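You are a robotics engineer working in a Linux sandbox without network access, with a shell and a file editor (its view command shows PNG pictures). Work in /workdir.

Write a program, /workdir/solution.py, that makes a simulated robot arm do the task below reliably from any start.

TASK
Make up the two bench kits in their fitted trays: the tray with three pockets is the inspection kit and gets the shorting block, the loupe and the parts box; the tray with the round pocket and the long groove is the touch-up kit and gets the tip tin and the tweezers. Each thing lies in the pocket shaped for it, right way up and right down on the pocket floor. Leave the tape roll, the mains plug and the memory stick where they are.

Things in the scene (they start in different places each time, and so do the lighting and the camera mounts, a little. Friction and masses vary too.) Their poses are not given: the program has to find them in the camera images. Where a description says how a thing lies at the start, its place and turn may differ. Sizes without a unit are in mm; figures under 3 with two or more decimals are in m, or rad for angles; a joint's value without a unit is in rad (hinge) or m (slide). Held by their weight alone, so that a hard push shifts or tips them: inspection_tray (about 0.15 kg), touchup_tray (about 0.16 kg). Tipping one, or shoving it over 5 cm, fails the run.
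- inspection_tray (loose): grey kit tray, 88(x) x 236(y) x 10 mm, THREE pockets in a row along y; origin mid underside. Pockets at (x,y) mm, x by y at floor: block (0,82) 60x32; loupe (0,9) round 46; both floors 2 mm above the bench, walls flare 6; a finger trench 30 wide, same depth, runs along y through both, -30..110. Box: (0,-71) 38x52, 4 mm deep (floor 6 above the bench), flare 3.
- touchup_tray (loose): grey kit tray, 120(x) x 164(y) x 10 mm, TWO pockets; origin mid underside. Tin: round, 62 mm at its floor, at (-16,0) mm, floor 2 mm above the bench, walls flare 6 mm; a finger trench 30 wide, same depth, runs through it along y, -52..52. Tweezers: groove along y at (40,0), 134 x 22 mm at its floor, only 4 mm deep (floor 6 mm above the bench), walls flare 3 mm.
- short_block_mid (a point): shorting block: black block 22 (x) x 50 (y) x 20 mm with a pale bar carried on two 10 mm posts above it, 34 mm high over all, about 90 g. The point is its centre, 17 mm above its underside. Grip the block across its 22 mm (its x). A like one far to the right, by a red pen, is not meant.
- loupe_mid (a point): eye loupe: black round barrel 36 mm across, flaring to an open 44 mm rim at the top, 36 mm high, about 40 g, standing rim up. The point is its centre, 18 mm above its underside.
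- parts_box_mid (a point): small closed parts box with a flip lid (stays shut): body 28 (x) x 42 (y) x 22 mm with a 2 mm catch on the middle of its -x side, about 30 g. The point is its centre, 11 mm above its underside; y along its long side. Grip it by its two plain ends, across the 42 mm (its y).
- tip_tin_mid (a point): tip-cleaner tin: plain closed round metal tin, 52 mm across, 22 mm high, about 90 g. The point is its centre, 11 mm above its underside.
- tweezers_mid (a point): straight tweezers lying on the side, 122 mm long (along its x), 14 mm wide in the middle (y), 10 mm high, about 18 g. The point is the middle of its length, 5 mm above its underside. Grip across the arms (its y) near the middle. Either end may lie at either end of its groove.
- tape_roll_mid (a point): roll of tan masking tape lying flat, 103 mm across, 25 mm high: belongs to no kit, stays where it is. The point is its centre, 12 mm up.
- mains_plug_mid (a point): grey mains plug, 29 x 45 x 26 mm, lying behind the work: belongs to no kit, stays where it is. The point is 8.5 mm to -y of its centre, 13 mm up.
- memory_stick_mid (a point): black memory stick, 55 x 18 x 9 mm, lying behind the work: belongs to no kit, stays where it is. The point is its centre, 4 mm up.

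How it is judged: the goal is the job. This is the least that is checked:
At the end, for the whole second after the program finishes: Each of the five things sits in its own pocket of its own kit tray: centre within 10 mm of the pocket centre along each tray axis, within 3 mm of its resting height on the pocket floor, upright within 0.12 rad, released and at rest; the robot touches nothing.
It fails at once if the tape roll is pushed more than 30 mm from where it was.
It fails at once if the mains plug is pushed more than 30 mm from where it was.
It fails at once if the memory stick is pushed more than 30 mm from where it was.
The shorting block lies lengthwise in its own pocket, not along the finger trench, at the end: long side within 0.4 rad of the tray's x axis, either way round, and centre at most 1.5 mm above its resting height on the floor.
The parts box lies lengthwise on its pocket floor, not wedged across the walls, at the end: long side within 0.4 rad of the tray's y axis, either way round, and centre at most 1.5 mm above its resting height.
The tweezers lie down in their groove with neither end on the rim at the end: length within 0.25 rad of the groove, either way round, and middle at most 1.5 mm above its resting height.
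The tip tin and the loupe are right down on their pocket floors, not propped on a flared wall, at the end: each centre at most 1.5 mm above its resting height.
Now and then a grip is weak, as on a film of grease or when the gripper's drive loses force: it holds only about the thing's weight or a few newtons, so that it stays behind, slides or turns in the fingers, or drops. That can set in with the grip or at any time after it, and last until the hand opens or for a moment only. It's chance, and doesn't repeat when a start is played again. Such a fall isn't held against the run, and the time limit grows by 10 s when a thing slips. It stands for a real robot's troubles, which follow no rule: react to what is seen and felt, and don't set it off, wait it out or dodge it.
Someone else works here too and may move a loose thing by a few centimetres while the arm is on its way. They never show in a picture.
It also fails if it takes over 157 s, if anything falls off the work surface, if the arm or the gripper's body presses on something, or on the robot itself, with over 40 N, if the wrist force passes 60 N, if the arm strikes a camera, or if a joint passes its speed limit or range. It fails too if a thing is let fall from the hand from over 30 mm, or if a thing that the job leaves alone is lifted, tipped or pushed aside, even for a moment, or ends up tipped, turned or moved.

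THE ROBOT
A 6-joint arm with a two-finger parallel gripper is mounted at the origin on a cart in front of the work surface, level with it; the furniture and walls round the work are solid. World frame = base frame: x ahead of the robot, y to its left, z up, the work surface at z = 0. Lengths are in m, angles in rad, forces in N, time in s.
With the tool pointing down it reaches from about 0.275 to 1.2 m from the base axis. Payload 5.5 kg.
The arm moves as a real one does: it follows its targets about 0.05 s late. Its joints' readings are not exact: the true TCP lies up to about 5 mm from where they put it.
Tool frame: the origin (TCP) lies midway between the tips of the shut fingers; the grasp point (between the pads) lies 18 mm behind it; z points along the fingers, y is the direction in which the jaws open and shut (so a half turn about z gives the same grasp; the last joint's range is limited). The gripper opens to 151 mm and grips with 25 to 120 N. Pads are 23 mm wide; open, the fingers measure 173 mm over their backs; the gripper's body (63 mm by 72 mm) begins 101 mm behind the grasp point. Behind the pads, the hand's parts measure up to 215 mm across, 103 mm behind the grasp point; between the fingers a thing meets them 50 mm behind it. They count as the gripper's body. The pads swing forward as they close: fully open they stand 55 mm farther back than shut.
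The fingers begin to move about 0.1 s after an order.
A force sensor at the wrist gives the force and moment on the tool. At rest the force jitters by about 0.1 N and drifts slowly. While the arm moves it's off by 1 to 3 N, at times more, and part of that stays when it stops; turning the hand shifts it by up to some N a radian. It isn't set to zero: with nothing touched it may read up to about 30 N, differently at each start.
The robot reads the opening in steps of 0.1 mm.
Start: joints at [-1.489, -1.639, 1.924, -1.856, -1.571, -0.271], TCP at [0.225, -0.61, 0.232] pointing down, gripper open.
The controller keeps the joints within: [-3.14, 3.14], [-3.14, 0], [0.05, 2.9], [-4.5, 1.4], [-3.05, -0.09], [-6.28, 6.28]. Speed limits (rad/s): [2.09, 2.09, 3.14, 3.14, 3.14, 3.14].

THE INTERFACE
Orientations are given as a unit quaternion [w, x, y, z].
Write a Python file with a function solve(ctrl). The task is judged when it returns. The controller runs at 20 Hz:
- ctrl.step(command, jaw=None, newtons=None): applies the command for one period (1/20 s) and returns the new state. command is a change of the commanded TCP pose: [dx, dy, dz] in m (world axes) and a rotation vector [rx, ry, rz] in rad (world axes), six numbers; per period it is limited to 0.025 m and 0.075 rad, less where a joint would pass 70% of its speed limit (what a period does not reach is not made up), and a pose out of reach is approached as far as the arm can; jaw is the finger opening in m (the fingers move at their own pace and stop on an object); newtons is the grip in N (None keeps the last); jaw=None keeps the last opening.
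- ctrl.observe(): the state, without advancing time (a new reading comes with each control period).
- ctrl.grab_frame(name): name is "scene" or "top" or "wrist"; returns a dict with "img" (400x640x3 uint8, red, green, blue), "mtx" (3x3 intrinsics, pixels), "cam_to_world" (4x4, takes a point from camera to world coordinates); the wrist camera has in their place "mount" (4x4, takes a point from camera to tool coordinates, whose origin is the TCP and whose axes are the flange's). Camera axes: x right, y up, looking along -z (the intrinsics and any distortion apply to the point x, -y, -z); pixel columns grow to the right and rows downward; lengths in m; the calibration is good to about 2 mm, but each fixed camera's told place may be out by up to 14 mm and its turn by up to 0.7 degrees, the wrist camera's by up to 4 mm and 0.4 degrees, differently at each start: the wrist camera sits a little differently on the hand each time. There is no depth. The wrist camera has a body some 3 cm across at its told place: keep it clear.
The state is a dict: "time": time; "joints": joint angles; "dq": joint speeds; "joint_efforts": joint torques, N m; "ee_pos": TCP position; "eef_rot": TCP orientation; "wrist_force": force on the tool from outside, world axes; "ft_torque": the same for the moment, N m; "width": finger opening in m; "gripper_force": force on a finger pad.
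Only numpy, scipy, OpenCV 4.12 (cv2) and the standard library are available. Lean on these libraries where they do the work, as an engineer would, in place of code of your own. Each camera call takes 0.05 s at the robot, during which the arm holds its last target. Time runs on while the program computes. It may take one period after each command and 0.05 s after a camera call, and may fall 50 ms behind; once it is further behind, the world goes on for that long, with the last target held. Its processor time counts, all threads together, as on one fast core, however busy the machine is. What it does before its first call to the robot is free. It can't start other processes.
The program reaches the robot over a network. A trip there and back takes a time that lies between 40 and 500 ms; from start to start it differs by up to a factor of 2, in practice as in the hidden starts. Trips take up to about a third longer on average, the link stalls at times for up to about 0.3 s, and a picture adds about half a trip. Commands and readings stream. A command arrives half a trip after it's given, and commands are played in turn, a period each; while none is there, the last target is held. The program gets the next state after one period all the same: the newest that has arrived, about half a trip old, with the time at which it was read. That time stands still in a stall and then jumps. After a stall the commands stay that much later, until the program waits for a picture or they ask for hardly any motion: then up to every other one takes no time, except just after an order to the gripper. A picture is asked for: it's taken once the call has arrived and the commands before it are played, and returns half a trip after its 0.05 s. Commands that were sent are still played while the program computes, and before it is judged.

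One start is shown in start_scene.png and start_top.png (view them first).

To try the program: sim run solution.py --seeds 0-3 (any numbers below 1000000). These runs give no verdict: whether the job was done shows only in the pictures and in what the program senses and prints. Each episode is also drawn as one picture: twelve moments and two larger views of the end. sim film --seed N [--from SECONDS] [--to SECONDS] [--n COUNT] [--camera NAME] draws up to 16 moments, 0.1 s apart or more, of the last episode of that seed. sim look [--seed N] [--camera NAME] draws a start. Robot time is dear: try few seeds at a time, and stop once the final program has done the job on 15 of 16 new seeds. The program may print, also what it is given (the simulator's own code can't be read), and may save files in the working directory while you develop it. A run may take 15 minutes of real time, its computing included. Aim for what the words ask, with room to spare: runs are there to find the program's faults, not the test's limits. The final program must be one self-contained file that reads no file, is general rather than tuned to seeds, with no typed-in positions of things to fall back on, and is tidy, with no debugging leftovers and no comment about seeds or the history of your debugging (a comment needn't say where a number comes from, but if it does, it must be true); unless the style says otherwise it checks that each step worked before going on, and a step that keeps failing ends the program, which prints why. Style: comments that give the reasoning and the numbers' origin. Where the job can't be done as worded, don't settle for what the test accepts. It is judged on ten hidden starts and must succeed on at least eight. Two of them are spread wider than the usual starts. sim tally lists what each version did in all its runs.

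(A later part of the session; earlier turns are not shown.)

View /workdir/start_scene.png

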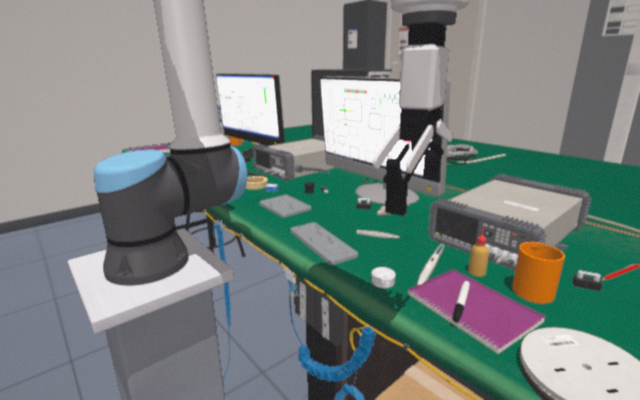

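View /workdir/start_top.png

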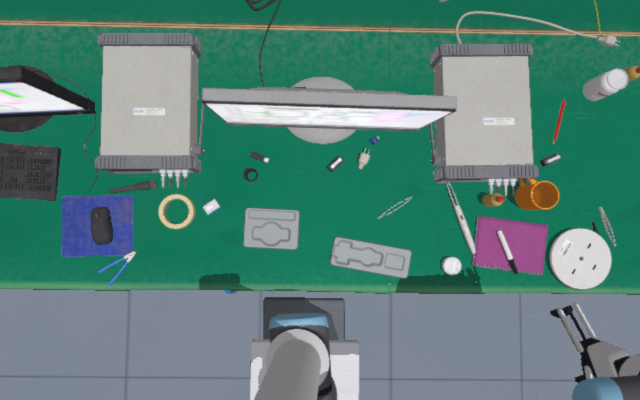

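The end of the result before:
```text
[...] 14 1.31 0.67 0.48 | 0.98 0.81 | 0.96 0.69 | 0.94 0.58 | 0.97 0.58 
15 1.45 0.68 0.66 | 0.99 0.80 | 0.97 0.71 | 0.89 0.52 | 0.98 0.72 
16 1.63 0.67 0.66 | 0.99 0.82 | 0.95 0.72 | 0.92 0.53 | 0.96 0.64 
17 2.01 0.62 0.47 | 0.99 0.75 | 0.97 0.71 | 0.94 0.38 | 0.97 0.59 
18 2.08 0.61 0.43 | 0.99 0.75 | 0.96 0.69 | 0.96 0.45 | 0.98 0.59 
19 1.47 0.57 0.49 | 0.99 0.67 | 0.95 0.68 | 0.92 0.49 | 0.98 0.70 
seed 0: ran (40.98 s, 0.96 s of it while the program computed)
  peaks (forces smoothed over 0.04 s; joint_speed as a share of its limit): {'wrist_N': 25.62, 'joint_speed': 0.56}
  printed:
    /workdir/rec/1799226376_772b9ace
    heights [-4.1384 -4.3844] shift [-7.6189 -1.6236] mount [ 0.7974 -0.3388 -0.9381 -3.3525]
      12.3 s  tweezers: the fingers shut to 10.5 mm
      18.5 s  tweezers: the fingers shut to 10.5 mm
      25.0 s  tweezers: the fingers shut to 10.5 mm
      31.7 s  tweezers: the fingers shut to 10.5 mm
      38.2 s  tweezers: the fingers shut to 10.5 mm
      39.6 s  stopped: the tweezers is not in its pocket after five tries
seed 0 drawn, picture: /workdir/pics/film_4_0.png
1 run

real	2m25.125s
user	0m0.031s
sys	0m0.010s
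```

```bash
cd /workdir; cat > show.py <<'E'
import sys,pickle,glob,cv2,numpy as np
d=sys.argv[1] if '/' in sys.argv[1] else sorted(glob.glob('rec/*'))[int(sys.argv[1])]
ids=[int(a) for a in sys.argv[2:]];ims=[]
for i in ids:
    im=pickle.load(open(f'{d}/{i:03d}.pkl','rb'))[0]['img'][...,::-1]
    ims.append(cv2.putText(cv2.resize(im[50:320,140:470],None,fx=1.45,fy=1.45,interpolation=cv2.INTER_CUBIC),str(i),(5,25),0,.9,(0,0,255),2))
while len(ims)%4: ims.append(ims[0]*0)
cv2.imwrite('m.png',np.vstack([np.hstack(ims[i:i+4]) for i in range(0,len(ims),4)]))
E
head -60 rec/*/log.txt; python3 show.py -1 2 3 4 5 6 7 8 9; python3 -c "
import pickle,glob,numpy as np
np.set_printoptions(precision=1,suppress=True,linewidth=170,threshold=100000)
L=np.array(pickle.load(open(glob.glob('rec/*')[0]+'/s006.st','rb')));L[:,[1,2,3,7,9,10,11,13]]*=1000;print(L[:,[0,3,6,7,8,11,13]])"
```

View /workdir/m.png

```text
   0.3 #1 pic [ 0.2246 -0.61    0.232  -1.218 ] w=150.8 gf=0.0
   0.3 #1    fit touch-up tray [ 0.4756 -0.0107  0.      0.0832] sc 0.99 seen 1.00 moved [  0.1   2.9   0.  -15. ]
   0.3 #1    fit touch-up tray [ 0.691  -0.464   0.      0.0419] sc 0.44 seen 1.00 moved [  1.3  -6.5   0.  -56.3]
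   0.3 #1    fit touch-up tray [0.4743 0.0041 0.     0.0794] sc 0.54 seen 1.00 moved [  2.8 -16.7   0.  -18.8]
   0.3 #1    fit touch-up tray [ 0.5805  0.2608 -0.     -0.2036] sc 0.47 seen 1.00 moved [ 3.7 -1.4 -0.  -7.3]
   0.3 #1    fit inspection tray [ 0.5585  0.2284  0.     -0.2035] sc 0.99 seen 1.00 moved [-0.8 -2.4  0.  -7.2]
   0.3 #1    fit inspection tray [ 0.5696  0.2825  0.     -0.2003] sc 0.61 seen 1.00 moved [ 5.3 -2.2  0.  -4. ]
   0.3 #1    fit inspection tray [ 0.559   0.3711 -0.      0.1845] sc 0.29 seen 1.00 moved [ -0.4  -1.8  -0.  -11.8]
   0.3 #1    fit inspection tray [0.5463 0.5028 0.     0.0105] sc 0.34 seen 1.00 moved [ 1.6  2.6  0.  10.5]
   0.3 #1    fit tip tin [ 0.4355  0.4002 -0.      0.    ] sc 0.99 seen 1.00 moved [ 0.1  0.4 -0.   0. ]
   0.3 #1    fit tip tin [ 0.6447 -0.0009 -0.      0.    ] sc 0.78 seen 1.00 moved [ 0.3 -0.9 -0.   0. ]
   0.3 #1    fit tip tin [ 0.578  -0.1618 -0.      0.    ] sc 0.39 seen 1.00 moved [ 1.8  1.  -0.   0. ]
   0.3 #1    fit tip tin [ 0.685  -0.1142 -0.      0.    ] sc 0.38 seen 1.00 moved [ 3.2  0.2 -0.   0. ]
   0.3 #1    fit parts box [ 0.5782 -0.1612 -0.      0.7526] sc 0.97 seen 1.00 moved [-0.2  1.6 -0.  79.4]
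   0.3 #1    fit parts box [ 0.6698  0.1702 -0.      1.1123] sc 0.45 seen 1.00 moved [ -1.    1.4  -0.  439.1]
   0.3 #1    fit parts box [ 0.6818 -0.1243 -0.     -1.6134] sc 0.70 seen 1.00 moved [ -2.2  -1.1  -0.  -42.6]
   0.3 #1    fit parts box [ 0.694  -0.1264 -0.      1.3824] sc 0.63 seen 1.00 moved [-1.   3.4 -0.  36. ]
   0.3 #1    fit loupe [ 0.6415 -0.0025  0.     -0.    ] sc 0.97 seen 1.00 moved [-0.7 -0.3  0.  -0. ]
   0.3 #1    fit loupe [ 0.6765  0.3386  0.     -0.    ] sc 0.61 seen 1.00 moved [ 1.3  2.6  0.  -0. ]
   0.3 #1    fit loupe [ 0.6488 -0.4014  0.     -0.    ] sc 0.38 seen 1.00 moved [ 0.  -9.8  0.  -0. ]
   0.3 #1    fit loupe [ 0.6809 -0.1236 -0.     -0.    ] sc 0.49 seen 1.00 moved [-0.9  1.8 -0.  -0. ]
   0.3 #1    fit shorting block [0.6706 0.1696 0.     0.6959] sc 0.91 seen 1.00 moved [  2.   -1.4   0.  -89.5]
   0.3 #1    fit shorting block [ 0.6322  0.415  -0.      1.3957] sc 0.44 seen 1.00 moved [ 1.  -0.2 -0.  21.2]
   0.3 #1    fit shorting block [ 0.4999 -0.4655 -0.     -1.1722] sc 0.35 seen 1.00 moved [ 0.7 -1.3 -0.   5.9]
   0.3 #1    fit shorting block [ 0.2968  0.0155  0.     -0.0204] sc 0.51 seen 1.00 moved [ -2.2  -8.1   0.  -20.4]
   0.3 #1    fit tweezers [ 0.4481 -0.3825 -0.     -0.427 ] sc 0.70 seen 1.00 moved [-0.5 -1.9 -0.  35. ]
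   0.3 #1    fit tweezers [ 0.5835 -0.4427 -0.      0.3753] sc 0.42 seen 1.00 moved [ 0.7 -0.5 -0.   5.7]
   0.3 #1    fit tweezers [ 0.5835 -0.4427 -0.      0.3521] sc 0.38 seen 1.00 moved [-10.3  -4.9  -0.  -17.4]
   0.3 #1    fit tweezers [ 0.5692 -0.4481  0.      0.38  ] sc 0.44 seen 1.00 moved [-0.4 -1.5  0.  10.4]
   3.8 #2 pic [ 0.5356 -0.0107  0.1    -3.1416] w=89.9 gf=0.0
   3.8 #2 mount [ 0.8225 -0.3482 -0.9978 -3.0458]
   3.8 #2    fit touch-up tray [ 0.4697 -0.0127 -0.      0.1009] sc 0.91 seen 1.00 moved [-5.9 -2.1 -0.  17.8]
   3.8 #2    fit touch-up tray [ 0.4696 -0.0128 -0.0041  0.1013] sc 0.99 seen 1.00 moved [-0.1 -0.  -4.1  0.4]
   5.2 #3 pic [ 0.6185  0.2284  0.1    -3.1416] w=89.9 gf=0.0
   5.2 #3 mount [ 0.7974 -0.3388 -0.9381 -3.3525]
   5.2 #3    fit inspection tray [ 0.559   0.2262 -0.     -0.1315] sc 0.15 seen 1.00 moved [ 0.5 -2.2 -0.  72.1]
   5.2 #3    fit inspection tray [ 0.5494  0.2283 -0.     -0.1846] sc 0.85 seen 1.00 moved [ 0.6 -0.1 -0.  18.9]
   5.2 #3    fit inspection tray [ 0.5606  0.2886 -0.     -0.1856] sc 0.51 seen 1.00 moved [ 2.1 -3.4 -0.  18. ]
   5.2 #3    fit inspection tray [ 0.5389  0.1724 -0.     -0.1857] sc 0.53 seen 1.00 moved [ 4.8  2.8 -0.  17.9]
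   5.2 #3    fit inspection tray [ 0.5493  0.2272 -0.0044 -0.1841] sc 0.98 seen 1.00 moved [-0.1 -1.1 -4.4  0.5]
   7.9 #4 pic [ 0.4405 -0.3841  0.0708 -3.5686] w=32.0 gf=0.0
   7.9 #4 mount [ 0.8323 -0.3233 -0.97   -3.2741]
   7.9 #4    fit tweezers [ 0.4473 -0.3828 -0.0042 -0.4129] sc 0.92 seen 1.00 moved [ 6.8  1.3 -0.  14.1]
   7.9 #4    fit tweezers [ 0.4474 -0.3828 -0.0042 -0.4123] sc 0.92 seen 1.00 moved [ 0.   0.  -0.   0.7]
   9.1 #5 pic [ 0.4474 -0.3828  0.0158 -3.5539] w=32.0 gf=0.0
   9.1 #5 mount [ 0.8677 -0.3118 -1.012  -3.1004]
   9.1 #5    fit tweezers [ 0.4477 -0.3825 -0.0042 -0.4122] sc 0.93 seen 1.00 moved [ 0.3  0.3 -0.   0.1]
   9.1 #5    fit tweezers [ 0.4477 -0.3825 -0.0042 -0.4122] sc 0.93 seen 1.00 moved [ 0. -0. -0. -0.]
  10.9 #5 feel -0.0052707616929876175 lowest (np.float64(-0.01292398659509936),)
  11.9 #5 closed 10.5
  12.3 #5 SAY tweezers: the fingers shut to 10.5 mm
  13.8 #6 pic [ 0.4477 -0.3825  0.0714 -3.5538] w=32.0 gf=0.0
  13.8 #6    fit tweezers [ 0.4474 -0.3832 -0.0042 -0.4125] sc 0.93 seen 1.00 moved [-0.2 -0.7 -0.  -0.3]
  13.8 #6    fit tweezers [ 0.4474 -0.3831 -0.0036 -0.4126] sc 0.93 seen 1.00 moved [-0.1  0.1 -0.  -0.1]
  15.0 #7 pic [ 0.4474 -0.3831  0.0164 -3.5542] w=32.0 gf=0.0
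  15.0 #7    fit tweezers [ 0.4475 -0.3827 -0.0036 -0.4123] sc 0.93 seen 1.00 moved [ 0.1  0.4 -0.   0.2]
  15.0 #7    fit tweezers [ 0.4475 -0.3827 -0.0036 -0.4123] sc 0.93 seen 1.00 moved [ 0. -0. -0.  0.]
  17.0 #7 feel -0.005255621277212422 lowest (np.float64(-0.012286304154997204),)
  18.0 #7 closed 10.5
  18.5 #7 SAY tweezers: the fingers shut to 10.5 mm
[[  9.2  15.8  -8.6  32.    0.   15.6  32. ]
 [  9.2  15.8  -8.6  32.    0.   14.8  32. ]
 [  9.3  15.8  -8.7  32.    0.   12.9  32. ]
 [  9.3  15.8  -8.7  32.    0.    9.9  32. ]
 [  9.4  15.6  -8.3  32.    0.    6.   32. ]
 [  9.4  15.2  -7.7  32.    0.    2.3  32. ]
 [  9.4  15.1  -7.9  32.    0.   -0.5  32. ]
 [  9.5  12.   -8.4  32.    0.   -2.1  32. ]
 [  9.6   8.7  -8.2  32.    0.   -2.8  32. ]
 [  9.7   4.9  -7.4  32.    0.   -2.9  32. ]
 [  9.7   2.3  -9.1  32.    0.   -2.9  32. ]
 [  9.8  -0.9  -9.6  32.    0.   -2.9  32. ]
 [  9.8  -2.2  -9.6  32.    0.   -2.9  32. ]
 [  9.9  -3.   -8.9  32.    0.   -2.9  32. ]
 [  9.9  -3.1  -8.7  32.    0.   -3.2  32. ]
 [  9.9  -3.   -8.2  32.    0.   -3.5  32. ]
 [ 10.   -3.   -8.5  32.    0.   -3.7  32. ]
 [ 10.1  -3.   -8.4  32.    0.   -3.7  32. ]
 [ 10.1  -3.3  -8.2  32.    0.   -3.7  32. ]
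 [ 10.1  -3.5  -8.5  32.    0.   -4.   32. ]
 [ 10.2  -3.7  -8.7  32.    0.   -4.2  32. ]
 [ 10.3  -3.7  -8.5  32.    0.   -4.4  32. ]
 [ 10.3  -3.7  -8.4  32.    0.   -4.4  32. ]
 [ 10.3  -3.9  -8.6  32.    0.   -4.4  32. ]
 [ 10.4  -4.1  -8.9  32.    0.   -4.6  32. ]
 [ 10.4  -4.3  -8.5  32.    0.   -4.8  32. ]
 [ 10.5  -4.4  -8.5  32.    0.   -5.   32. ]
 [ 10.5  -4.5  -8.4  32.    0.   -5.1  32. ]
 [ 10.6  -4.6  -8.3  32.    0.   -5.2  32. ]
 [ 10.6  -4.8  -8.6  32.    0.   -5.3  32. ]
 [ 10.7  -5.   -8.4  32.    0.   -5.5  32. ]
 [ 10.7  -5.1  -8.5  32.    0.   -5.7  32. ]
 [ 10.8  -5.2  -8.4  32.    0.   -5.8  32. ]
 [ 10.9  -5.3  -0.5  32.    3.9  -5.9  32. ]
 [ 10.9  -5.3   6.2  32.    7.2  -5.1  32. ]
 [ 10.9  -5.3  13.1  32.   10.8  -4.9  32. ]
 [ 11.   -5.3  14.   32.   11.3  -4.2  32. ]
 [ 11.   -5.4  14.7  32.   11.6  -3.1  32. ]
 [ 11.1  -5.1  -9.3  32.    0.   -1.7  32. ]
 [ 11.2  -4.8  -9.3  32.    0.   -0.5  32. ]
 [ 11.2  -4.2  -9.5  32.    0.    0.3  32. ]
 [ 11.2  -3.2  -9.2  32.    0.    0.6  32. ]
 [ 11.3  -1.9  -8.7  32.    0.    0.6  32. ]
 [ 11.3  -1.3  -9.1  32.    0.    0.6   0. ]
 [ 11.4   0.3  -8.3  32.    0.    0.6   0. ]
 [ 11.4   0.6  -9.   32.    0.    0.6   0. ]
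 [ 11.5   0.7  -9.   32.    0.    0.6   0. ]
 [ 11.5   0.7  -9.2  32.    0.    0.6   0. ]
 [ 11.6   0.6  -8.9  28.2   0.    0.6   0. ]
 [ 11.6   0.6  -8.9  20.3   0.    0.6   0. ]
 [ 11.7   0.6  -3.7  11.4  18.7   0.6   0. ]
 [ 11.8   0.8  -5.1  10.5  26.5   0.6   0. ]
 [ 11.8   0.8  -5.2  10.5  26.5   0.6   0. ]
 [ 11.8   0.8  -5.3  10.5  26.5   0.6   0. ]
 [ 11.9   0.8  -5.5  10.5  26.5   0.6   0. ]
 [ 11.9   0.8  -5.4  10.5  26.5   0.6  32. ]
 [ 12.    0.8  -5.3  10.5  26.5   0.6  32. ]
 [ 12.1   0.8  -5.4  10.5  26.5   0.6  32. ]
 [ 12.1   0.8  -5.4  10.5  26.5   0.6  32. ]
 [ 12.1   0.9  -5.5  10.5  26.5   0.6  32. ]
 [ 12.2   0.7  -8.9  15.6   0.    0.6  32. ]
 [ 12.2   0.7  -9.2  22.2   0.    0.6  32. ]
 [ 12.3   0.6  -9.1  31.    0.    0.6  32. ]
 [ 12.3   0.6  -8.8  32.    0.    0.6  32. ]
 [ 12.4   0.6  -9.   32.    0.    0.8  32. ]
 [ 12.4   0.6  -8.9  32.    0.    1.6  32. ]
 [ 12.5   0.6  -8.8  32.    0.    3.5  32. ]
 [ 12.5   0.7  -9.2  32.    0.    6.6  32. ]
 [ 12.6   0.8  -9.3  32.    0.   10.8  32. ]
 [ 12.7   1.5  -9.7  32.    0.   15.6  32. ]
 [ 12.7   3.2 -10.2  32.    0.   20.6  32. ]
 [ 12.7   5.5  -9.6  32.    0.   25.6  32. ]
 [ 12.8  10.1  -9.6  32.    0.   30.6  32. ]
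 [ 12.8  14.   -9.   32.    0.   35.6  32. ]
 [ 12.9  19.9  -9.2  32.    0.   40.6  32. ]
 [ 12.9  25.   -8.6  32.    0.   45.6  32. ]
 [ 13.   29.2  -8.8  32.    0.   50.6  32. ]
 [ 13.1  35.1  -8.8  32.    0.   55.6  32. ]
 [ 13.1  37.5  -9.   32.    0.   60.4  32. ]
 [ 13.2  45.1  -9.2  32.    0.   64.7  32. ]
 [ 13.2  50.1  -8.6  32.    0.   68.   32. ]
 [ 13.2  55.1  -9.1  32.    0.   70.1  32. ]
 [ 13.3  59.1  -9.1  32.    0.   71.1  32. ]
 [ 13.3  62.2  -8.7  32.    0.   71.4  32. ]
 [ 13.4  67.8  -7.9  32.    0.   71.4  32. ]
 [ 13.4  70.1  -7.4  32.    0.   71.4  32. ]
 [ 13.5  71.2  -8.3  32.    0.   71.4  32. ]]
```

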